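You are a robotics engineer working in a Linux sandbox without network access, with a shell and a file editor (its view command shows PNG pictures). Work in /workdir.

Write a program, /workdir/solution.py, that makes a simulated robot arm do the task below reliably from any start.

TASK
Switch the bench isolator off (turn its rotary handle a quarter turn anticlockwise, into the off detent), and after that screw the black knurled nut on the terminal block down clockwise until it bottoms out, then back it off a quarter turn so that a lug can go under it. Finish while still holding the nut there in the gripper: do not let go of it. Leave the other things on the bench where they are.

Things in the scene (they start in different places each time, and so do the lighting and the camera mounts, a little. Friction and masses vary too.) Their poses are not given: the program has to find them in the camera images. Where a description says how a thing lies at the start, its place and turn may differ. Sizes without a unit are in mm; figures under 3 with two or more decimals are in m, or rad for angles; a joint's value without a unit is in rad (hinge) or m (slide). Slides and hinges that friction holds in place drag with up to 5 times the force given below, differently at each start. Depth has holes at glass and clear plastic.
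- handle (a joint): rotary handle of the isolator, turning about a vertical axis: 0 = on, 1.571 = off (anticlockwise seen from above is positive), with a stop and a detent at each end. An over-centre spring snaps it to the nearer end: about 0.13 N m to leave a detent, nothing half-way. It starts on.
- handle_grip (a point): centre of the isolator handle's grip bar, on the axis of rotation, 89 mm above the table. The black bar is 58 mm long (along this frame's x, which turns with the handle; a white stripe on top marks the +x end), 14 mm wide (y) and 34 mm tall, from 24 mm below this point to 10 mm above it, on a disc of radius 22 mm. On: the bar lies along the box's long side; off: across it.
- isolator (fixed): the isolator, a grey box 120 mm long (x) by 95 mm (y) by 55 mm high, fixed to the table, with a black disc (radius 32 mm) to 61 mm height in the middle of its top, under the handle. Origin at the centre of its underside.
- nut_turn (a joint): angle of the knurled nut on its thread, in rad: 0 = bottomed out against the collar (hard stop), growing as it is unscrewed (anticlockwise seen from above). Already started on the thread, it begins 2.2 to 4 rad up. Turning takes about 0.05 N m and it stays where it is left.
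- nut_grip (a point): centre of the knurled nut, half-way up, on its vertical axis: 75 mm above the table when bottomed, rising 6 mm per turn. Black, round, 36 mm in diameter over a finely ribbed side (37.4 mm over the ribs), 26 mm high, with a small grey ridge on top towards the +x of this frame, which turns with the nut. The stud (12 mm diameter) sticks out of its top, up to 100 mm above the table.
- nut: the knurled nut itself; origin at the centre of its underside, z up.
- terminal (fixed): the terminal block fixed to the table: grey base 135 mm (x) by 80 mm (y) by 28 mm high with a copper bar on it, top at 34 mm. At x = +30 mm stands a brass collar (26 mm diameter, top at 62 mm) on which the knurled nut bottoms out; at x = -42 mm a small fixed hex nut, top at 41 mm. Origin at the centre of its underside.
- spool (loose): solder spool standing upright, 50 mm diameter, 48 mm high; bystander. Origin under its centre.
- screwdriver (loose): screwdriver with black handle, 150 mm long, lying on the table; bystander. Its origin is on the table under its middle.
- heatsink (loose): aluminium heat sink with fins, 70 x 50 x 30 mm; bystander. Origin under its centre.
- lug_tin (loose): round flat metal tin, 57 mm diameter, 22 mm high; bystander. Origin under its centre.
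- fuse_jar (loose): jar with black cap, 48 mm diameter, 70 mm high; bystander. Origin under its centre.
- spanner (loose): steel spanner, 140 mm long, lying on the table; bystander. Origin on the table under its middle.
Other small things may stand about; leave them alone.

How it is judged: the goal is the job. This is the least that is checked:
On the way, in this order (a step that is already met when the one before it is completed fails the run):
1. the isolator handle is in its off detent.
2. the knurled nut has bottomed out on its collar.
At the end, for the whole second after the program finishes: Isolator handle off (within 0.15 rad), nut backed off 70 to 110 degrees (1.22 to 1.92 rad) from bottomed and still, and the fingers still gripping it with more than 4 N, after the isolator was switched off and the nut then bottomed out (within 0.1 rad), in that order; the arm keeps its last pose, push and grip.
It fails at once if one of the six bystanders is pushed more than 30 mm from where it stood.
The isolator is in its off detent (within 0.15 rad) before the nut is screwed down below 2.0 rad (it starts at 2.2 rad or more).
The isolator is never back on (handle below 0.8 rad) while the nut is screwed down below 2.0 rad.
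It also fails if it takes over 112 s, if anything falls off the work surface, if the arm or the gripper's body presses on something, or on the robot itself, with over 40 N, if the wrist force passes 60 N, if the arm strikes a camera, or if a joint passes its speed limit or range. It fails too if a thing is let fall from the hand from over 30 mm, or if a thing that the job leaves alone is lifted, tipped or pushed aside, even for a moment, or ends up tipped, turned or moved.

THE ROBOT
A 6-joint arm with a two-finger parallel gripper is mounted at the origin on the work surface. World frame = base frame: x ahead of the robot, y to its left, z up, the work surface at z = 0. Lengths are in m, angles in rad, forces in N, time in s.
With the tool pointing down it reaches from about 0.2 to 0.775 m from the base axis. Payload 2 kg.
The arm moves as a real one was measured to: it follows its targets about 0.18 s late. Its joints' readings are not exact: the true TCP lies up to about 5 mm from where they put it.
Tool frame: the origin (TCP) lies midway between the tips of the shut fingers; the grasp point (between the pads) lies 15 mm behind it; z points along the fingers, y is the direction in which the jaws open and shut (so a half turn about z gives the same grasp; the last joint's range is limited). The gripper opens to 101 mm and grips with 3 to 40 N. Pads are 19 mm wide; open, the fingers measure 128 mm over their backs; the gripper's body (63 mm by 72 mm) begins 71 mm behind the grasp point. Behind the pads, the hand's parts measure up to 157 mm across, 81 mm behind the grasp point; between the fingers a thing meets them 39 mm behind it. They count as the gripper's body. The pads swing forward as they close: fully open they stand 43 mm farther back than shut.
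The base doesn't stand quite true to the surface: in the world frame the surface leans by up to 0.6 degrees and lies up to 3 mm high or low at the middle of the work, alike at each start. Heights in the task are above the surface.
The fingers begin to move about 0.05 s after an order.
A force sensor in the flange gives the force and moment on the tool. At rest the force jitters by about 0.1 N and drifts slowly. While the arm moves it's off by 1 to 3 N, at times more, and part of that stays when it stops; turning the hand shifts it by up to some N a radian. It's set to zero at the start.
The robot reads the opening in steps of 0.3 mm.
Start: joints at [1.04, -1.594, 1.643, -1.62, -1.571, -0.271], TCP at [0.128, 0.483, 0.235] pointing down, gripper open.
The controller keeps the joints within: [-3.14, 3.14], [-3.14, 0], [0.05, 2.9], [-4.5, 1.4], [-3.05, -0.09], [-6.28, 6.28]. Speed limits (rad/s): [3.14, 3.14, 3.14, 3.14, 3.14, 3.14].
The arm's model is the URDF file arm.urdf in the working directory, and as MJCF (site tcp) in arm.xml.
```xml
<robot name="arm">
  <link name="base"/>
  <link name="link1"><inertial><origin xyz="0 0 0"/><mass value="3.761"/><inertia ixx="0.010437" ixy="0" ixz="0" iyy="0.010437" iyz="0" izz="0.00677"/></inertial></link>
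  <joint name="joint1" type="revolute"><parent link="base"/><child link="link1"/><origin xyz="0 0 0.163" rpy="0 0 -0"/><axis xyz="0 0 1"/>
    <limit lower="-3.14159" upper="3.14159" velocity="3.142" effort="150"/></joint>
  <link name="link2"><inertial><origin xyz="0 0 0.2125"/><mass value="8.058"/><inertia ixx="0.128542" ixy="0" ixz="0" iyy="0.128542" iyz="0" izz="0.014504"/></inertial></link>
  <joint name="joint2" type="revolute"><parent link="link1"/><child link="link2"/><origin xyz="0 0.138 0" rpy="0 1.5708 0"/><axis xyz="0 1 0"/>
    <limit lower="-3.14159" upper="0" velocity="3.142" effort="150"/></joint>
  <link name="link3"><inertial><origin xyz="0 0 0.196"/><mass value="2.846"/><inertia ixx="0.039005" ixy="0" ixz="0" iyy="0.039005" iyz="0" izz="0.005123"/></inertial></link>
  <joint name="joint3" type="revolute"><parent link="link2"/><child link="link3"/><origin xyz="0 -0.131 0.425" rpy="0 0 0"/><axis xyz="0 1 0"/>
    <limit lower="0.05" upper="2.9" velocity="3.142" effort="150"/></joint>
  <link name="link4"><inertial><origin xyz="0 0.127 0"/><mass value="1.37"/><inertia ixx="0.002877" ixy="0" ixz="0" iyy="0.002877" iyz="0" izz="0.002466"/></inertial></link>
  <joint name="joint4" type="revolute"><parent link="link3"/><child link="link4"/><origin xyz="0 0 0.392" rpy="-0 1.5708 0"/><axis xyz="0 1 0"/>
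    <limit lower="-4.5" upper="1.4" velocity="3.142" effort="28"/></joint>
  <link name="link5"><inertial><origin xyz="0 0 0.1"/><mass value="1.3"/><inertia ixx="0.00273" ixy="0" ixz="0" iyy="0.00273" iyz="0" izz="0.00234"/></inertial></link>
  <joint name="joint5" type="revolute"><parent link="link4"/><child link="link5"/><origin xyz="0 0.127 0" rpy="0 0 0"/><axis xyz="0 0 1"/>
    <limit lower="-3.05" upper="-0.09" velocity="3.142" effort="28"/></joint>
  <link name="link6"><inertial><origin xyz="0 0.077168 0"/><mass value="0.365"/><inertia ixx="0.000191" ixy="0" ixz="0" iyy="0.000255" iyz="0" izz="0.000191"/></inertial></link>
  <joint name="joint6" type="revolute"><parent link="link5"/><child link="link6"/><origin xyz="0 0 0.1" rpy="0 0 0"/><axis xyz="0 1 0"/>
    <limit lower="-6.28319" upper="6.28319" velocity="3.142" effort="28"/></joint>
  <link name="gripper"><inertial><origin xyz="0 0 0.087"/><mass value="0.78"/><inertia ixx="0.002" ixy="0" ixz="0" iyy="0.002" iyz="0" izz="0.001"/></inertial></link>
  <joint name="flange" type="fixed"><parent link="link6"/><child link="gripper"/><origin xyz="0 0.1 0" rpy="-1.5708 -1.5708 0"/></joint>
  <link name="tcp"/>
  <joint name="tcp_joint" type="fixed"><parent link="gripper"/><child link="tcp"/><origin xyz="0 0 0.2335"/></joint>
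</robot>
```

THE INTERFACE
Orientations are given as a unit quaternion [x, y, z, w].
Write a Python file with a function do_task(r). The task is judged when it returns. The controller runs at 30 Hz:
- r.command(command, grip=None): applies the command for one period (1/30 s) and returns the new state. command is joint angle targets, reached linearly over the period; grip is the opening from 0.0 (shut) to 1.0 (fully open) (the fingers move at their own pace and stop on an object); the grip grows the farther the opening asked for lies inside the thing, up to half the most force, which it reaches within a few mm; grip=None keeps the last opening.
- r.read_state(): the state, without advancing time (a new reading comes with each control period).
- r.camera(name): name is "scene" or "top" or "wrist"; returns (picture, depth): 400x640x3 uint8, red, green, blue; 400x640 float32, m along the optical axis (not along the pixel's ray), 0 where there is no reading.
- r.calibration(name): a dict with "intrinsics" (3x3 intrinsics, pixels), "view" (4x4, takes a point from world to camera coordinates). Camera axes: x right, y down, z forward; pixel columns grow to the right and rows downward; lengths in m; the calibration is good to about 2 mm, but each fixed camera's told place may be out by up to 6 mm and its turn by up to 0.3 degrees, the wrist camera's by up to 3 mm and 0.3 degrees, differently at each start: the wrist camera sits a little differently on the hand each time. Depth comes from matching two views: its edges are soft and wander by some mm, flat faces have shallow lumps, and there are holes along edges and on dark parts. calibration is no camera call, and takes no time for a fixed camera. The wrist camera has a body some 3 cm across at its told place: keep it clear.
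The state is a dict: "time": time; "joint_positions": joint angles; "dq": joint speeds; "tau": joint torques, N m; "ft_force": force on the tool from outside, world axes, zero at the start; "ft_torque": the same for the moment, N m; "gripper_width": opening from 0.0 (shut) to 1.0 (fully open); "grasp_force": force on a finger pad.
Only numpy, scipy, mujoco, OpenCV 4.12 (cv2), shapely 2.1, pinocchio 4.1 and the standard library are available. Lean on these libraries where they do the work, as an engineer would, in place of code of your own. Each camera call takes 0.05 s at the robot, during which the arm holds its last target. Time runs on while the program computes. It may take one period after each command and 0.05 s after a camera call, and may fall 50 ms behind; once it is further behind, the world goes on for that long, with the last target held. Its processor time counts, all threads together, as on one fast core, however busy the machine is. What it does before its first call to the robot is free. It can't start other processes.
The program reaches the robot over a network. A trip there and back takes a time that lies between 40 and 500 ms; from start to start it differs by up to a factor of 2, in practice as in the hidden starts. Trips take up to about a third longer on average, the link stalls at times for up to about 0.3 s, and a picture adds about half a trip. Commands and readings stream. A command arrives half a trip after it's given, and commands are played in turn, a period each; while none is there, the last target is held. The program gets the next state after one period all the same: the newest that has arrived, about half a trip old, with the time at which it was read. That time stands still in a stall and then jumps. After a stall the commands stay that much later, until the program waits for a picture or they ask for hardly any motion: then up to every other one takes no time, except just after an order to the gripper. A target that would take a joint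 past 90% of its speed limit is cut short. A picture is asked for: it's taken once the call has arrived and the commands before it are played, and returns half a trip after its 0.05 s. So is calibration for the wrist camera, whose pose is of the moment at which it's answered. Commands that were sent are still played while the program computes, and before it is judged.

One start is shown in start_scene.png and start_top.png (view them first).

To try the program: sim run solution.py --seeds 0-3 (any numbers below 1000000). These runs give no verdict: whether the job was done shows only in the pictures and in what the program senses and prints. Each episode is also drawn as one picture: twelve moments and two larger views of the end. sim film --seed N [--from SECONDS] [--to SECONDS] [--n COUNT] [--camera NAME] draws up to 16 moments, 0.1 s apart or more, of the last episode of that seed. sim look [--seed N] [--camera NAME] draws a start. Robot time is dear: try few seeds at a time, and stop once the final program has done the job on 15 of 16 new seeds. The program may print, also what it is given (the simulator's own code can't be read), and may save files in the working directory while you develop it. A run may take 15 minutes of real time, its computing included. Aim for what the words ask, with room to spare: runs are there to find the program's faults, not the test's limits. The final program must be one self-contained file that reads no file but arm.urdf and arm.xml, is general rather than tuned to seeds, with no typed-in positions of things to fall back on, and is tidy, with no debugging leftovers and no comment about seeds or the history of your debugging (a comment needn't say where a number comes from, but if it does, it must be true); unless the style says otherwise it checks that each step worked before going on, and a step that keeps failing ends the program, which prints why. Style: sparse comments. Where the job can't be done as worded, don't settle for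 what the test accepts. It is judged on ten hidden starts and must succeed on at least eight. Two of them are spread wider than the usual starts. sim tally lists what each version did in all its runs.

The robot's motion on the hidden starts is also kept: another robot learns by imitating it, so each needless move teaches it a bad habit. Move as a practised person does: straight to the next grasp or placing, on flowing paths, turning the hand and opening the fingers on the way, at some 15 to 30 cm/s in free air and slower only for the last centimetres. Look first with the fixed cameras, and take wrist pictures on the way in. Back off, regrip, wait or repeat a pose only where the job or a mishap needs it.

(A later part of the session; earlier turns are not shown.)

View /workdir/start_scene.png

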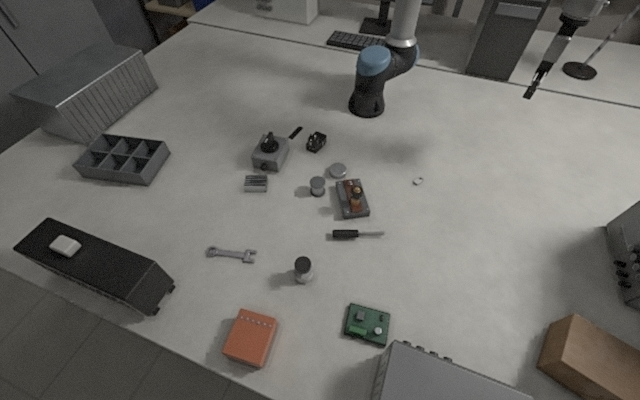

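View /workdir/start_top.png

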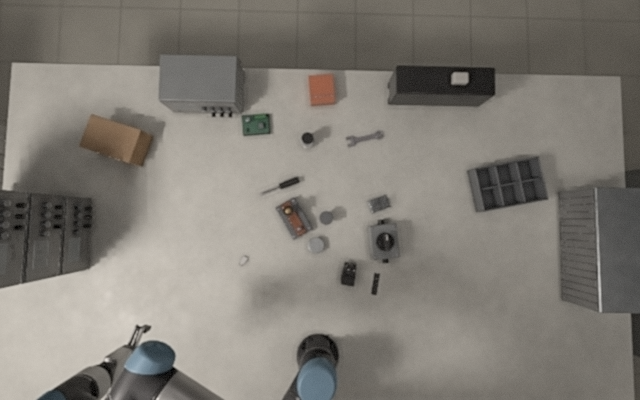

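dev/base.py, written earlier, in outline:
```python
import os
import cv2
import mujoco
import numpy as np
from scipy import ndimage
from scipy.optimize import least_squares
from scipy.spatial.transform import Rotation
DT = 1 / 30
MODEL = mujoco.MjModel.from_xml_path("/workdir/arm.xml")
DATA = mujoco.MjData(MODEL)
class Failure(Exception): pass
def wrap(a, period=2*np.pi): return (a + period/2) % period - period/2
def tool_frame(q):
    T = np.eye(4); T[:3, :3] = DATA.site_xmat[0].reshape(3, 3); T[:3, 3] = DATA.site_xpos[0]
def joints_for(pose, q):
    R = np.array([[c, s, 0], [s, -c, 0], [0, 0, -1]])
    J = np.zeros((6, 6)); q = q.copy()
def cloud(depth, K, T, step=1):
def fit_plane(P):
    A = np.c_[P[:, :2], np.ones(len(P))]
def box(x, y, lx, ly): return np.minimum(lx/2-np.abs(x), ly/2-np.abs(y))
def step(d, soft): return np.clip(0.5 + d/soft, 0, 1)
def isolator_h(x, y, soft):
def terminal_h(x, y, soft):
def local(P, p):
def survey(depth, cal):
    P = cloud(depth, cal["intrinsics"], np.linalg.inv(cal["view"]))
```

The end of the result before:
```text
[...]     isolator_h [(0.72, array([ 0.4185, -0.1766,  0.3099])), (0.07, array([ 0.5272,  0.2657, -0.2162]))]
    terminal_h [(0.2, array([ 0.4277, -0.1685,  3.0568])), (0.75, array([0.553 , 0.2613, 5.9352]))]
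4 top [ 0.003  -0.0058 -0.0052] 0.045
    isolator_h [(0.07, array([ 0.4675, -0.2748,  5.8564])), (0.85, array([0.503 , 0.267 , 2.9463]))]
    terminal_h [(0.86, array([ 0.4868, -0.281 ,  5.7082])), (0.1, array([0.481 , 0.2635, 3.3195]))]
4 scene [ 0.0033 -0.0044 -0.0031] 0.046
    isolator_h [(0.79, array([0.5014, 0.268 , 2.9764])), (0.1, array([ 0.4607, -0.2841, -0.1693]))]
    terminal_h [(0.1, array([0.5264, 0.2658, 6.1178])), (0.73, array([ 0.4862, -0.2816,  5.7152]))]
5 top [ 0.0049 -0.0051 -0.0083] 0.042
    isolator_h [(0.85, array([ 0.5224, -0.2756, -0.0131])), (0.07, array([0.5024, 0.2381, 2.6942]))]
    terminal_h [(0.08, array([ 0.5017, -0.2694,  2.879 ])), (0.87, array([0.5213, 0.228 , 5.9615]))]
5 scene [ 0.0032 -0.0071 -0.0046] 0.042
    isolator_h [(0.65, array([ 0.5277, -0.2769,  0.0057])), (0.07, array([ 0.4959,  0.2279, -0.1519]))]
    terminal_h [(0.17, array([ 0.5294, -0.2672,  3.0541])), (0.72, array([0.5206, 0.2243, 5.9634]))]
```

```bash
cd /workdir; cat dev/base.py > dev/hover.py; cat >> dev/hover.py <<'E'
import pickle,time
def do_task(r):
    D={"log":[]}
    s=r.read_state(); q=np.array(s["joint_positions"]); D["q0"]=q.copy()
    D["top"]=(*r.camera("top"),r.calibration("top"))
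    D["w0"]=(*r.camera("wrist"),r.calibration("wrist"),r.read_state())
    plane,o=survey(*D["top"][1:])
    iso=max(o[isolator_h],key=lambda a:a[0])[1]; ter=max(o[terminal_h],key=lambda a:a[0])[1]
    D["coarse"]=(plane,iso,ter)
    T=tool_frame(q); pose=np.r_[T[:3,3],np.arctan2(T[1,0],T[0,0])]
    def go(goal,dur,grip,tag):
        nonlocal q,pose
        n=int(dur*30)
        for i in range(1,n+1):
            t=i/n; u=t**3*(10-15*t+6*t*t)
            q=joints_for(pose+(goal-pose)*u,q); s=r.command(q,grip); D["log"].append((tag,q.copy(),s))
        pose=np.array(goal)
    def pic(k):
        go(pose,.4,None,"hold")
        im,dp=r.camera("wrist"); D[k]=(im,dp,r.calibration("wrist"),r.read_state())
    yaw=wrap(iso[2],np.pi)
    go(np.array([*iso[:2],.17,yaw]),3.5,1.0,"a"); pic("i1")
    go(pose,1,.45,"g"); pic("i2")
    go(np.array([*ter[:2],.17,yaw+np.pi/2]),3,.62,"b"); pic("n1")
    go(np.array([*ter[:2],.14,yaw+np.pi/2]),.7,.62,"c"); pic("n2")
    go(np.array([*ter[:2],.14,yaw+np.pi/2-3.5]),3,.62,"d"); pic("n3")
    pickle.dump(D,open("/workdir/data/h%d.pkl"%int(abs(iso[0]*1e3)),"wb")); print(iso,ter)
E
sim run dev/hover.py --seeds 0-2; ls data pics
```

```text
seed 0: ran (18.31 s, 0.05 s of it while the program computed)
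  peaks (forces smoothed over 0.04 s; joint_speed as a share of its limit): {'wrist_N': 0.41, 'joint_speed': 0.68}
  printed:
    [0.5739994  0.16581765 2.38664355] [ 0.5568206  -0.15406611  0.15057591]
seed 1: ran (17.9 s, 0.06 s of it while the program computed)
  peaks (forces smoothed over 0.04 s; joint_speed as a share of its limit): {'wrist_N': 0.68, 'joint_speed': 0.67}
  printed:
    [ 0.40483115 -0.21282375  3.91625653] [0.57384518 0.2548277  0.07227763]
seed 2: ran (17.67 s, 0.05 s of it while the program computed)
  peaks (forces smoothed over 0.04 s; joint_speed as a share of its limit): {'wrist_N': 0.72, 'joint_speed': 0.68}
  printed:
    [0.48813333 0.29089676 2.9081339 ] [ 0.64922242 -0.21506251  5.95069663]
seed 0 drawn, picture: /workdir/pics/film_9_0.png
seed 1 drawn, picture: /workdir/pics/film_9_1.png
seed 2 drawn, picture: /workdir/pics/film_9_2.png
3 run
data:
h404.pkl
h488.pkl
h573.pkl
s0.pkl
s1.pkl
s2.pkl
s3.pkl
s4.pkl
s5.pkl

pics:
a.png
b.png
c.png
film_9_0.png
film_9_1.png
film_9_2.png
look_1.png
look_2.png
look_3.png
```

```bash
cd /workdir; mv data/h573.pkl data/h0.pkl; mv data/h404.pkl data/h1.pkl; mv data/h488.pkl data/h2.pkl
cat > dev/v2.py <<'E'
import sys,pickle,time;sys.path.insert(0,"dev")
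from base import *
np.set_printoptions(precision=4,suppress=True,linewidth=200)
for i in range(3):
    D=pickle.load(open(f"data/h{i}.pkl","rb"));rows=[[],[]]
    for k in ("i2","n1","n2","n3"):
        im,dp,c,s=D[k];K=c["intrinsics"];T=np.linalg.inv(c["view"])
        v,u=np.mgrid[:400,:640]
        P=np.stack([(u-K[0,2])/K[0,0]*dp,(v-K[1,2])/K[1,1]*dp,dp],-1)@T[:3,:3].T+T[:3,3]
        h=cv2.applyColorMap(np.clip((P[...,2]+.01)/.12*255,0,255).astype(np.uint8),cv2.COLORMAP_TURBO);h[dp==0]=0
        for r,a in zip(rows,(cv2.convertScaleAbs(im[...,::-1],alpha=1.5),h)): r.append(cv2.resize(a[110:270,240:400],None,fx=3,fy=3,interpolation=cv2.INTER_CUBIC))
        print(k,s["gripper_width"],(np.linalg.inv(tool_frame(s["joint_positions"]))@T)[:3,3],s["ft_force"],s["ft_torque"])
    cv2.imwrite(f"pics/h{i}.png",np.vstack([np.hstack(r) for r in rows]))
cv2.imwrite("pics/c.png",np.vstack([np.hstack([D[k][0][...,::-1] for k in ks]) for ks in (("w0","i1"),("i2","n1"))]))
for tag,q,s in D["log"][::6]: print(tag,round(s["time"],3),q[5].round(3),s["joint_positions"][5].round(3),s["ft_force"],s["ft_torque"],round(s["gripper_width"],3))
E
python dev/v2.py
```

View /workdir/pics/h0.png

View /workdir/pics/h1.png

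View /workdir/pics/h2.png

View /workdir/pics/c.png

```text
i2 0.44955357142857144 [ 0.0938  0.0001 -0.1729] [  4.0542 -12.9153  -0.3781] [-0.4272 -0.1304 -0.1428]
n1 0.6191964285714285 [ 0.0938  0.0001 -0.1729] [ 3.0354 -1.0434 -0.1032] [-0.0288 -0.1085 -0.0343]
n2 0.6191964285714285 [ 0.0938  0.0001 -0.1729] [ 2.9884 -0.713   0.0798] [-0.0195 -0.107  -0.023 ]
n3 0.6191964285714285 [ 0.0938  0.0001 -0.1729] [ -9.2527 -12.0435  -0.0051] [-0.4021  0.326  -0.1032]
i2 0.44955357142857144 [ 0.0938  0.0001 -0.1729] [-3.0098 -0.6498  0.1236] [0.0172 0.0341 0.0339]
n1 0.6191964285714285 [ 0.0938  0.0001 -0.1729] [2.8306 5.2306 0.0911] [ 0.0174  0.0019 -0.0887]
n2 0.6191964285714285 [ 0.0938  0.0001 -0.1729] [2.6483 5.1955 0.306 ] [ 0.0305  0.0017 -0.0888]
n3 0.6191964285714285 [ 0.0938  0.0001 -0.1729] [-9.5956  6.1736 -0.1422] [ 0.0341  0.0512 -0.1371]
i2 0.44955357142857144 [ 0.0938  0.0001 -0.1729] [-2.1134 -0.6746  1.4324] [-0.0006 -0.0254 -0.0093]
n1 0.6191964285714285 [ 0.0938  0.0001 -0.1729] [-0.0199 -0.4763 -0.5233] [ 0.0134 -0.0038 -0.0076]
n2 0.6191964285714285 [ 0.0938  0.0001 -0.1729] [ 0.8156 -0.1537  0.0993] [ 0.0264  0.0021 -0.0027]
n3 0.6191964285714285 [ 0.0938  0.0001 -0.1729] [-3.4328  2.6563  0.0706] [-0.019  -0.004   0.0105]
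a 0.767 -0.271 -0.271 [-0.1284 -0.2266 -0.2416] [-0.0179  0.0033  0.0056] 1.001
a 0.975 -0.269 -0.271 [0.057  0.1483 0.0905] [-0.0018  0.0121 -0.0022] 1.001
a 1.167 -0.26 -0.271 [-0.1938 -0.4473  0.5865] [ 0.0188 -0.0012  0.0078] 1.001
a 1.358 -0.24 -0.268 [-0.3057 -0.4748 -0.2495] [0.0145 0.0013 0.0121] 1.001
a 1.558 -0.208 -0.256 [-0.3587 -0.0339 -0.6485] [ 0.0303  0.0101 -0.0017] 1.001
a 1.775 -0.163 -0.232 [-0.6993 -0.5592  0.0688] [ 0.0239  0.0306 -0.0097] 1.001
a 1.975 -0.106 -0.196 [-0.7149 -0.3862 -0.9735] [ 0.017   0.037  -0.0198] 1.001
a 2.15 -0.038 -0.154 [-1.055  -1.0564 -0.0776] [ 0.0215  0.0266 -0.0235] 1.001
a 2.358 0.038 -0.093 [-0.7046 -0.7604 -0.3928] [ 0.0135  0.032  -0.0123] 1.001
a 2.567 0.12 -0.021 [-1.0344 -1.4702  0.5216] [ 0.0122 -0.0014 -0.0187] 1.001
a 2.775 0.206 0.059 [-0.8845 -0.2686 -0.8241] [ 0.0067  0.0005 -0.014 ] 1.001
a 2.967 0.29 0.139 [-1.3537 -2.0405  0.546 ] [ 0.0134 -0.015  -0.0234] 1.001
a 3.125 0.367 0.206 [-2.0174 -1.5701 -0.6764] [ 0.0128 -0.0147 -0.0411] 1.001
a 3.358 0.432 0.303 [-2.0909 -1.1288  0.3859] [-0.0019 -0.0153 -0.0499] 1.001
a 3.575 0.482 0.384 [-1.7318 -1.0553  0.6235] [ 0.0017 -0.0351 -0.0349] 1.001
a 3.75 0.513 0.438 [-3.4493 -1.0366  0.989 ] [-0.0065 -0.0389 -0.0316] 1.001
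a 3.975 0.529 0.489 [-2.3275 -0.8877 -0.257 ] [ 0.0044 -0.0318 -0.0345] 1.001
a 4.167 0.533 0.516 [-4.0239 -1.4337 -0.0058] [-0.0252 -0.0375 -0.0623] 1.001
hold 4.342 0.533 0.528 [-1.4159 -1.0568  0.0823] [-0.0036 -0.0175 -0.0261] 1.001
hold 4.575 0.533 0.532 [-1.8191  0.0896  1.2181] [-0.0184 -0.0044 -0.0298] 1.001
g 5.217 0.533 0.533 [-2.3248 -0.5195  0.7274] [ 0.006   0.007  -0.0238] 1.001
g 5.425 0.533 0.533 [-1.8581 -0.5554  0.849 ] [-0.0199 -0.0032 -0.028 ] 0.916
g 5.633 0.533 0.533 [-2.0921 -0.6937  1.0255] [-0.0132 -0.0008 -0.0344] 0.662
g 5.842 0.533 0.533 [-1.7005 -0.5145  1.1014] [-0.0145 -0.0005  0.0007] 0.45
g 6.042 0.533 0.533 [-1.4566 -0.4992  0.9257] [-0.0088 -0.0009 -0.0172] 0.45
hold 6.233 0.533 0.533 [-1.8277 -0.6846  0.9314] [-0.0181  0.0028 -0.0319] 0.45
hold 6.442 0.533 0.533 [-2.0188 -0.5152  1.287 ] [ 0.0023  0.0023 -0.0326] 0.45
b 7.108 0.531 0.533 [-1.855  -0.6118  1.2384] [-0.0196  0.0089 -0.0195] 0.45
b 7.325 0.504 0.533 [-2.0546 -0.5747  1.3114] [-0.0065  0.0132 -0.0217] 0.582
b 7.5 0.426 0.525 [-2.8838 -0.5397  0.2332] [ 0.0576 -0.008  -0.04  ] 0.619
b 7.717 0.285 0.484 [-2.2188 -0.8378 -1.0337] [ 0.0656  0.0035 -0.0092] 0.619
b 7.9 0.08 0.402 [-4.0507 -1.7532 -0.5146] [ 0.0734 -0.0005 -0.0304] 0.619
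b 8.108 -0.177 0.244 [-1.3566 -0.9462  1.006 ] [ 0.0802  0.0126 -0.0206] 0.619
b 8.283 -0.47 0.061 [-2.5743 -1.1714 -0.0734] [ 0.0873  0.0196 -0.032 ] 0.619
b 8.492 -0.773 -0.208 [-1.1246 -2.6357 -1.2251] [ 0.0646 -0.0015 -0.0228] 0.619
b 8.717 -1.064 -0.537 [-0.7717 -1.5386 -1.2156] [ 0.0307  0.0031 -0.0328] 0.619
b 8.925 -1.322 -0.848 [-1.24   -0.7159 -0.7414] [ 0.0149  0.0022 -0.031 ] 0.619
b 9.125 -1.534 -1.13 [ 0.0406 -3.2294 -1.0854] [ 0.0179 -0.0097 -0.0356] 0.619
b 9.317 -1.692 -1.366 [-0.7991 -1.2154  0.1048] [-0.0412 -0.0197 -0.0007] 0.619
b 9.525 -1.792 -1.573 [-0.695  -2.0549 -1.0341] [-0.0246 -0.0103 -0.0407] 0.619
b 9.617 -1.842 -1.645 [-0.5567 -0.8726 -0.183 ] [-0.0574 -0.0199  0.0069] 0.619
b 9.9 -1.854 -1.786 [-0.0357 -0.8395 -1.0502] [ 0.0043  0.0201 -0.0086] 0.619
hold 10.125 -1.854 -1.834 [ 0.5326 -0.9664 -0.3391] [-0.0235 -0.0221 -0.0011] 0.619
hold 10.275 -1.854 -1.849 [ 0.1875 -0.2979 -0.9434] [-0.0011 -0.0028  0.0093] 0.619
c 10.983 -1.854 -1.854 [ 0.1009 -0.3069 -0.5576] [ 0.0294  0.0009 -0.0076] 0.619
c 11.225 -1.854 -1.854 [ 0.2463 -0.6682 -0.0109] [ 0.0237 -0.0073 -0.0041] 0.619
c 11.417 -1.854 -1.854 [ 0.3426 -0.187   0.9606] [ 0.0097 -0.0037 -0.024 ] 0.619
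hold 11.617 -1.854 -1.854 [ 0.2027  0.362  -0.2926] [-0.0039  0.0063  0.0039] 0.619
hold 11.808 -1.854 -1.854 [ 1.0626 -0.7134  0.7411] [ 0.0049  0.0145 -0.0027] 0.619
d 12.458 -1.854 -1.854 [ 1.2133 -0.5847  0.2008] [ 0.0337  0.0138 -0.0021] 0.619
d 12.65 -1.84 -1.854 [ 0.5359 -0.5783  0.2596] [0.0144 0.0039 0.0081] 0.619
d 12.85 -1.77 -1.852 [ 0.1407 -0.5629  0.877 ] [ 0.0036  0.0037 -0.0144] 0.619
d 13.05 -1.621 -1.823 [ 0.8228  0.077  -0.0421] [0.0053 0.0011 0.0096] 0.619
d 13.258 -1.382 -1.729 [-0.4661  0.4617  0.8489] [ 0.0094 -0.0084 -0.0056] 0.619
d 13.45 -1.061 -1.564 [-1.2519 -0.8145  0.2455] [-0.0044  0.0004 -0.0138] 0.619
d 13.65 -0.676 -1.308 [ 0.2321 -0.9567  0.3434] [0.008  0.0052 0.01  ] 0.619
d 13.833 -0.25 -1.004 [-1.1541 -1.9382  0.073 ] [ 0.0205 -0.02    0.0084] 0.619
d 14.067 0.186 -0.546 [-1.5182 -1.5521  0.4145] [ 0.0225 -0.014  -0.0337] 0.619
d 14.225 0.601 -0.217 [-3.3366 -1.2092 -0.0981] [ 0.0175 -0.0138 -0.0388] 0.619
d 14.458 0.968 0.246 [-3.0594 -0.1692 -0.6402] [ 0.0242 -0.0231 -0.0114] 0.619
d 14.633 1.262 0.599 [-3.7666  0.0967  0.6772] [ 0.0103 -0.0061 -0.0308] 0.619
d 14.833 1.471 0.961 [-4.6082  0.6917  0.1425] [ 0.0017 -0.0338 -0.0076] 0.619
d 15.067 1.593 1.293 [-4.183   2.4362  0.575 ] [-0.0171 -0.0358 -0.0296] 0.619
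d 15.233 1.64 1.46 [-2.4558  1.3462  0.6816] [-0.004   0.0195  0.0058] 0.619
hold 15.467 1.646 1.595 [-3.4254  1.9538  1.5852] [ 0.0064  0.0072 -0.0194] 0.619
hold 15.658 1.646 1.636 [-3.4938  2.3185  0.1825] [ 0.0081 -0.0206  0.0145] 0.619
```

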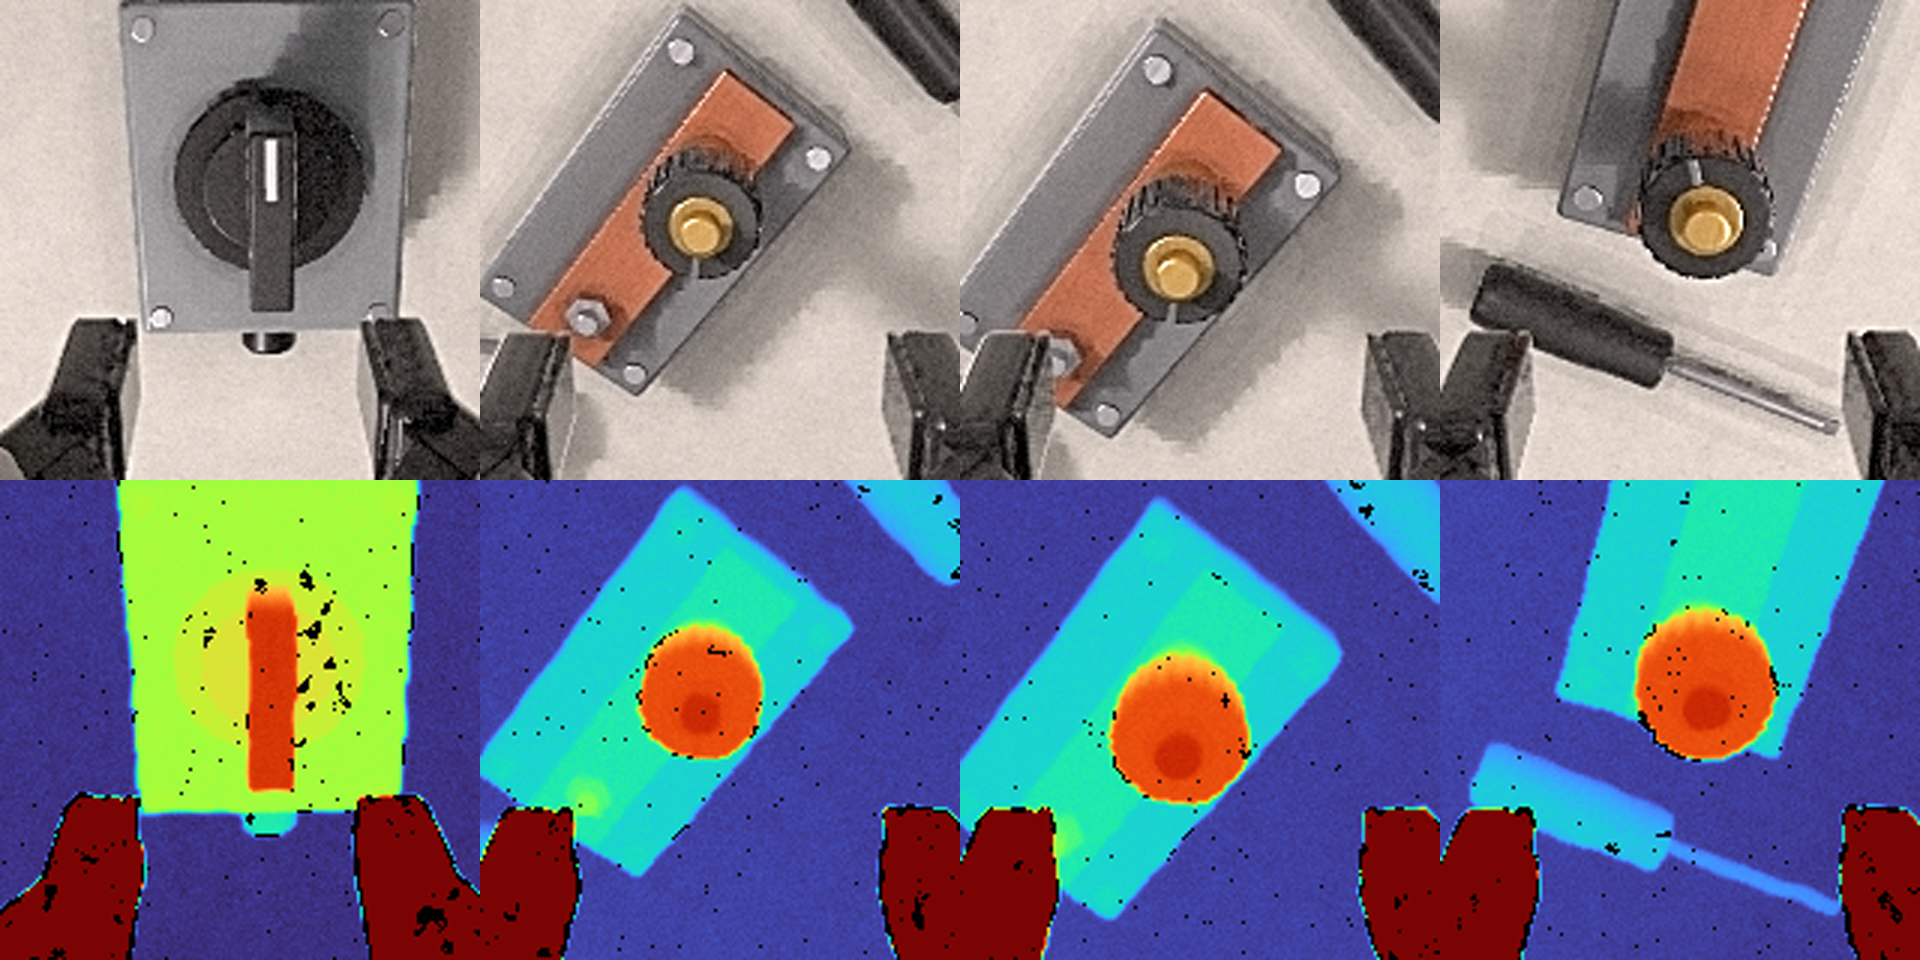

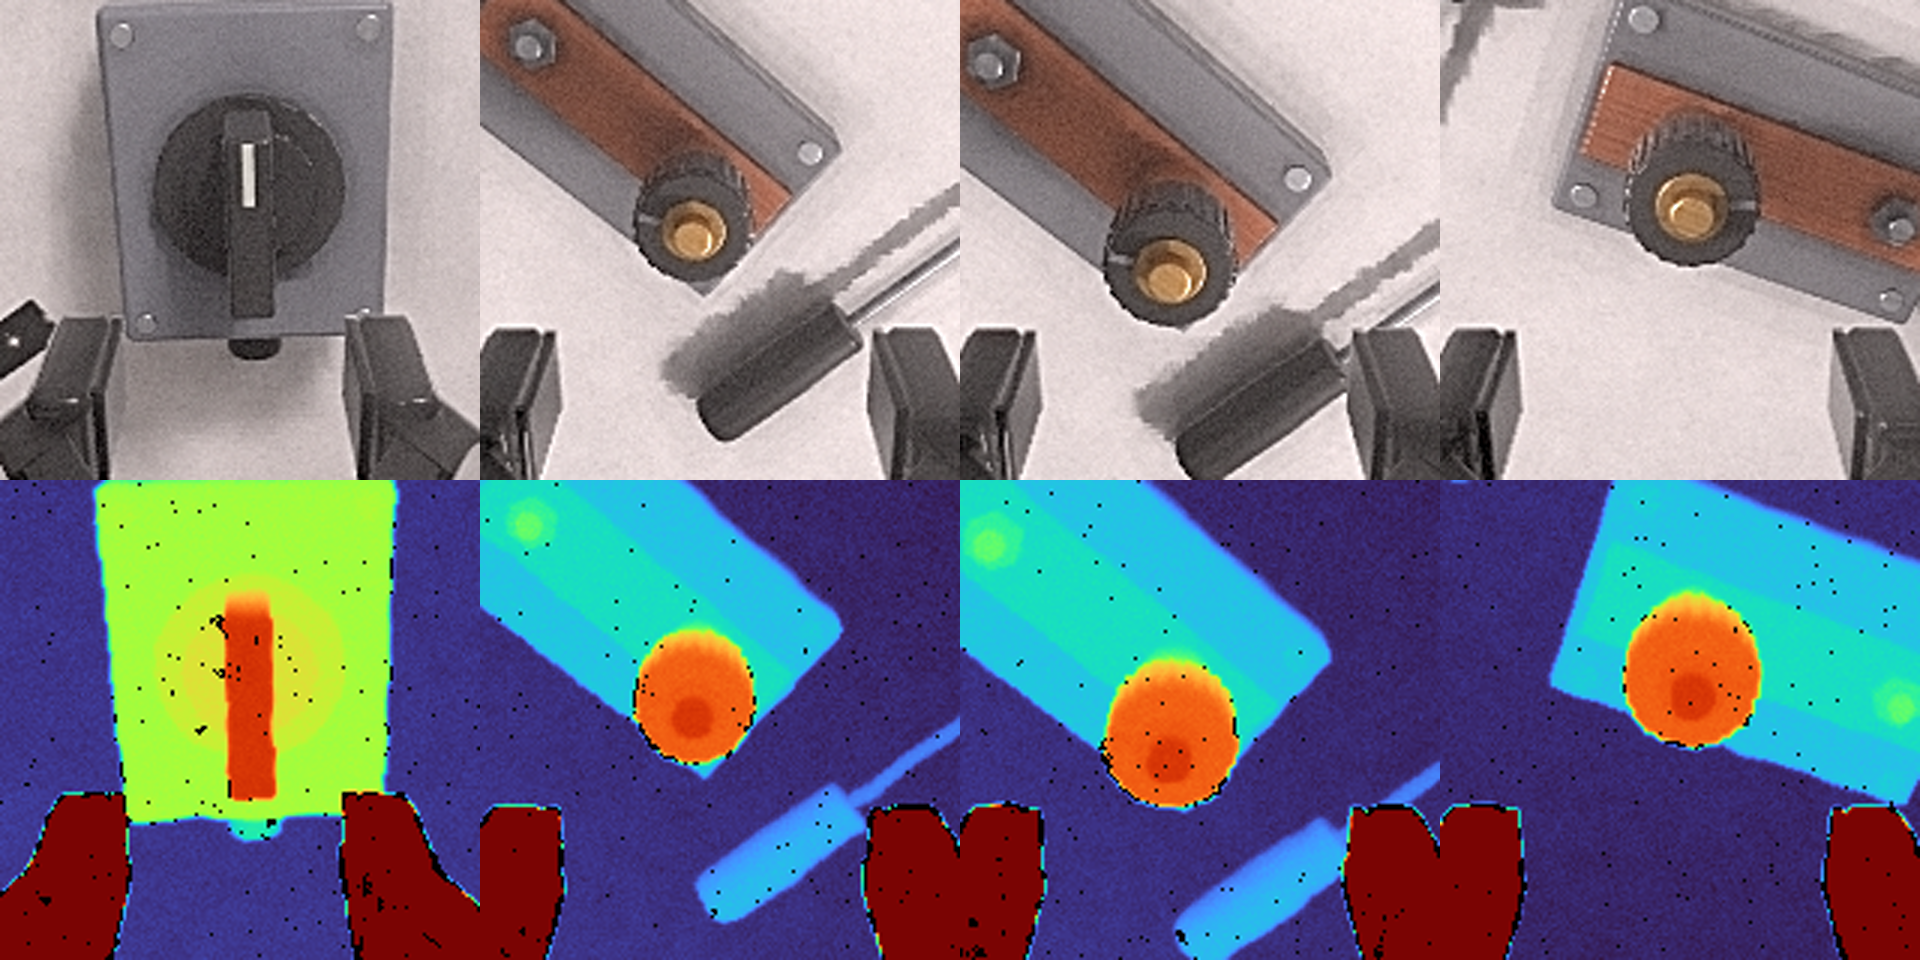

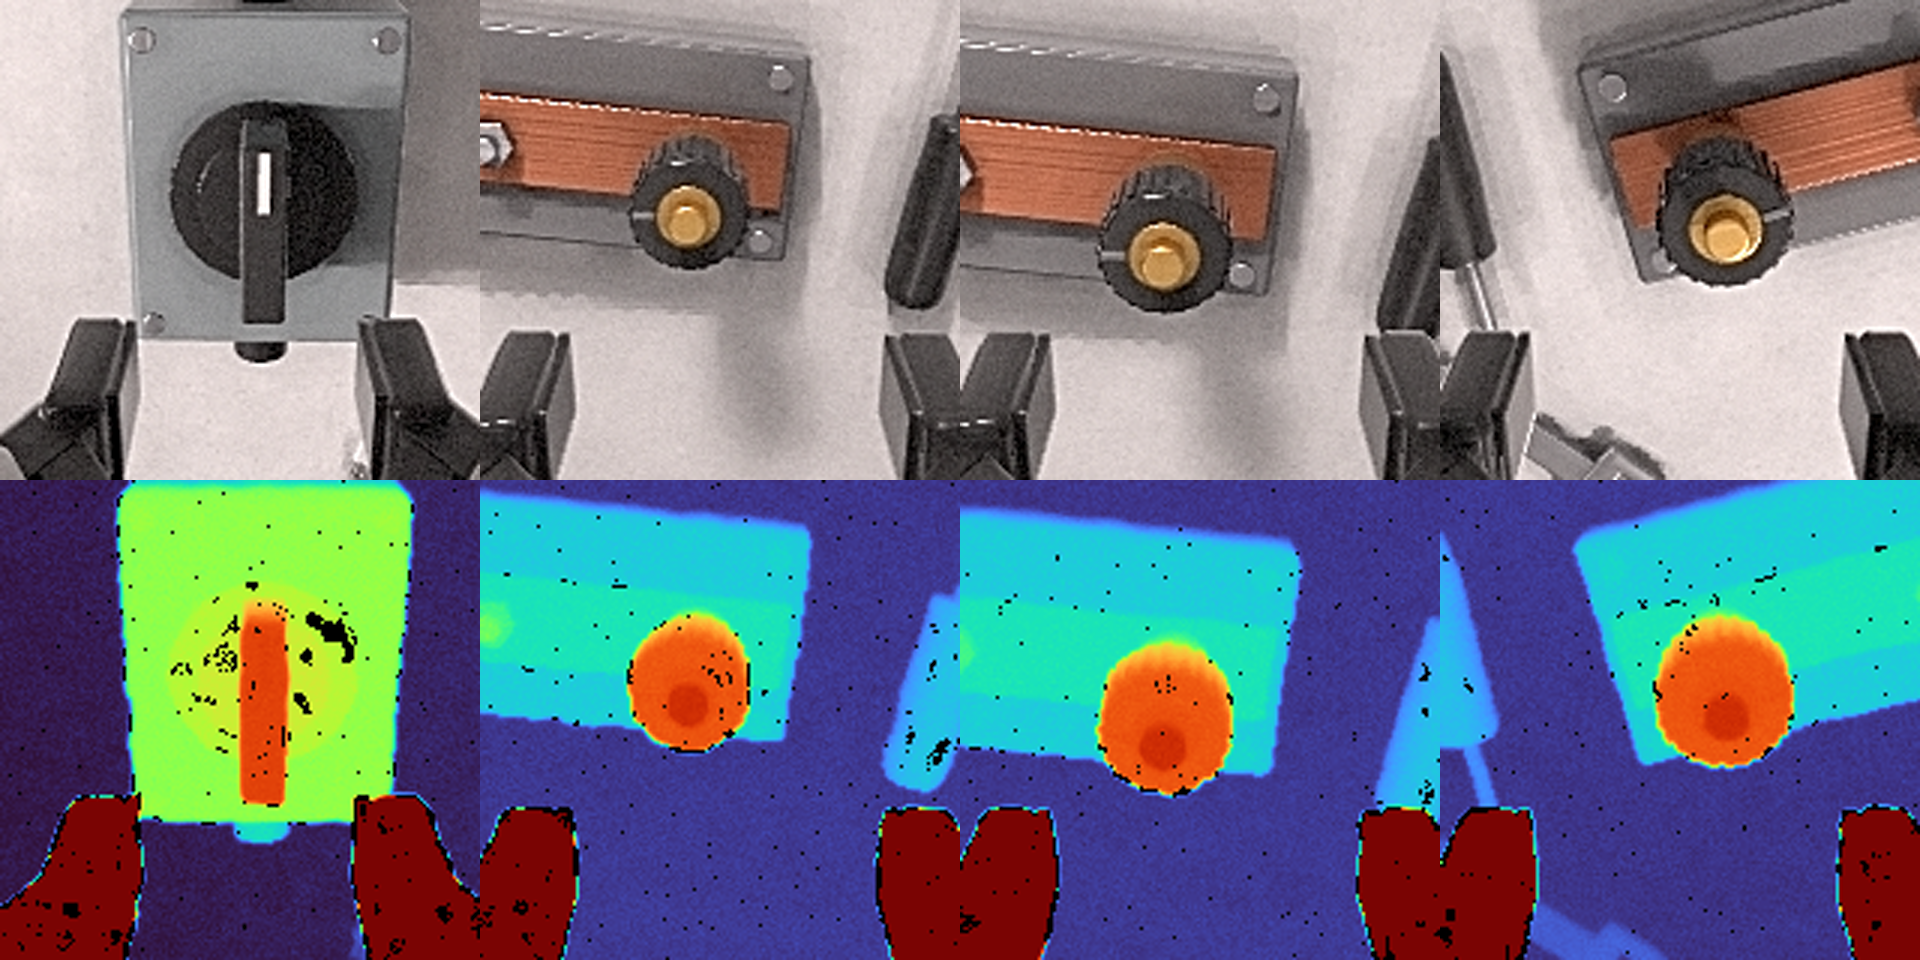

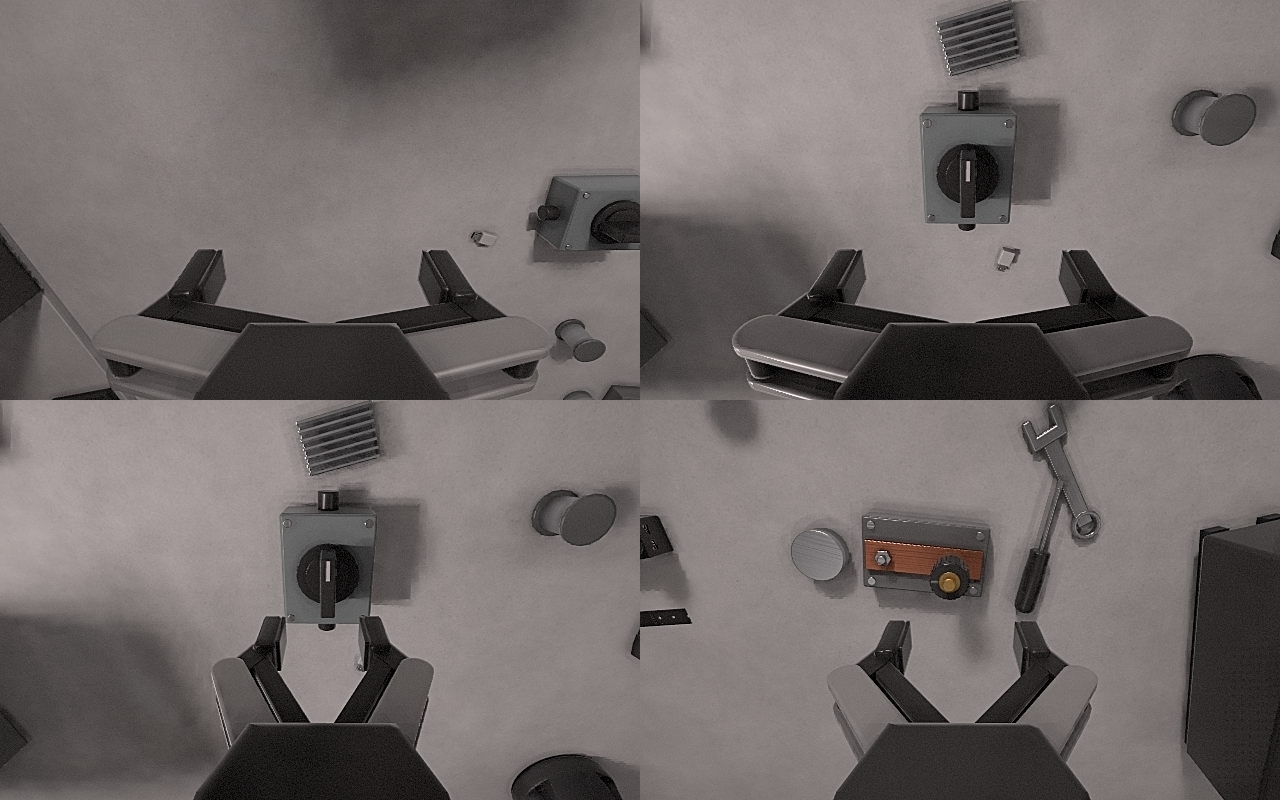

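```bash
cd /workdir; cat > dev/v3.py <<'E'
import sys,pickle,time;sys.path.insert(0,"dev")
from base import *
np.set_printoptions(precision=4,suppress=True,linewidth=200)
ims=[]
for i in range(3):
    D=pickle.load(open(f"data/h{i}.pkl","rb"));row=[]
    for k in ("w0","i2","n1"):
        im,dp,c,s=D[k];K=c["intrinsics"];T=np.linalg.inv(c["view"]);X=np.linalg.inv(tool_frame(s["joint_positions"]))@T
        v,u=np.mgrid[:400,:640]
        P=np.stack([(u-K[0,2])/K[0,0]*dp,(v-K[1,2])/K[1,1]*dp,dp],-1)@X[:3,:3].T+X[:3,3]
        h=cv2.applyColorMap(np.clip((P[...,0]+.015)/.055*255,0,255).astype(np.uint8),cv2.COLORMAP_TURBO);h[(dp==0)|(P[...,2]>.01)]=0
        row.append(h[200:])
        b=P[350:390,280:360][dp[350:390,280:360]>0];print(i,k,"body",np.median(b,0),b[:,0].std(),np.linalg.lstsq(np.c_[b[:,1:],np.ones(len(b))],b[:,0],rcond=None)[0])
    ims.append(np.hstack(row))
    for k in ("n1","n2","n3"):
        im,dp,c,s=D[k];P=cloud(dp,c["intrinsics"],np.linalg.inv(c["view"]));t=D["coarse"][2]
        Q=P[(np.hypot(*(P[:,:2]-t[:2]).T)<.15)&(abs(P[:,2])<.012)];pl=fit_plane(Q);P[:,2]-=P[:,:2]@pl[:2]+pl[2]
        Q=P[(np.hypot(*(P[:,:2]-t[:2]).T)<.03)&(P[:,2]<.11)]
        st=Q[Q[:,2]>.097];top=Q[(Q[:,2]>.088)]
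        print(k,pl,"stud",st.mean(0),len(st),"top",top.mean(0),np.median(top[:,2]))
im=D["w0"][0][200:,:,::-1]
ims.append(np.hstack([cv2.resize(cv2.convertScaleAbs(im[35:135,a:a+160],alpha=1.7),None,fx=6,fy=6,interpolation=cv2.INTER_CUBIC) for a in (110,380)]))
cv2.imwrite("pics/c.png",np.vstack(ims))
E
python dev/v3.py
```

View /workdir/pics/c.png

```text
0 w0 body [ 0.0136 -0.0006 -0.1133] 0.0005622685850264977 [ 0.0011 -0.0107  0.0124]
0 i2 body [ 0.0136 -0.0007 -0.1135] 0.0005640008830871127 [ 0.0051 -0.0127  0.0122]
0 n1 body [ 0.0136 -0.0004 -0.1134] 0.0005683640493498289 [ 0.0031 -0.0155  0.0119]
n1 [-0.0055 -0.0009  0.0003] stud [ 0.5476 -0.1529  0.0992] 130 top [ 0.5485 -0.1517  0.0924] 0.09156787150899928
n2 [-0.0056 -0.0009  0.0003] stud [ 0.5477 -0.1531  0.0993] 179 top [ 0.5489 -0.1519  0.0925] 0.09157618952127321
n3 [ 0.0034 -0.01   -0.006 ] stud [ 0.5473 -0.1531  0.0994] 174 top [ 0.5458 -0.1539  0.0924] 0.091561308199371
1 w0 body [ 0.0138 -0.0009 -0.1132] 0.0005707601284963467 [ 0.0043 -0.0168  0.0119]
1 i2 body [ 0.0138 -0.0005 -0.1135] 0.0005647468639226018 [ 0.0021 -0.0154  0.0121]
1 n1 body [ 0.0138 -0.0001 -0.1135] 0.0005612307424742457 [ 0.0047 -0.0142  0.0122]
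n1 [-0.0009 -0.0118 -0.0026] stud [0.5723 0.2419 0.0994] 142 top [0.5713 0.2434 0.0926] 0.09170777001626083
n2 [-0.001  -0.0118 -0.0025] stud [0.5725 0.2421 0.0995] 173 top [0.5712 0.2437 0.0926] 0.09172207124713719
n3 [ 0.0033 -0.0056 -0.0065] stud [0.5766 0.245  0.0995] 179 top [0.5775 0.2432 0.0926] 0.09169872706888171
2 w0 body [ 0.0125 -0.0006 -0.1125] 0.000558443578646512 [-0.0011 -0.0262  0.0096]
2 i2 body [ 0.0125  0.0002 -0.1125] 0.0005665247856298179 [-0.0049 -0.0291  0.0093]
2 n1 body [ 0.0125 -0.0004 -0.1125] 0.0005640215568312619 [ 0.0028 -0.0217  0.0101]
n1 [ 0.0028 -0.0043 -0.0066] stud [ 0.6376 -0.2155  0.0996] 145 top [ 0.6377 -0.2139  0.0924] 0.09138377115363532
n2 [ 0.0029 -0.0045 -0.0067] stud [ 0.6374 -0.2155  0.0996] 176 top [ 0.6382 -0.2136  0.0924] 0.09142440056817638
n3 [-0.0002 -0.004  -0.0045] stud [ 0.6379 -0.2135  0.0994] 172 top [ 0.637  -0.2151  0.0923] 0.09137136430175977
```

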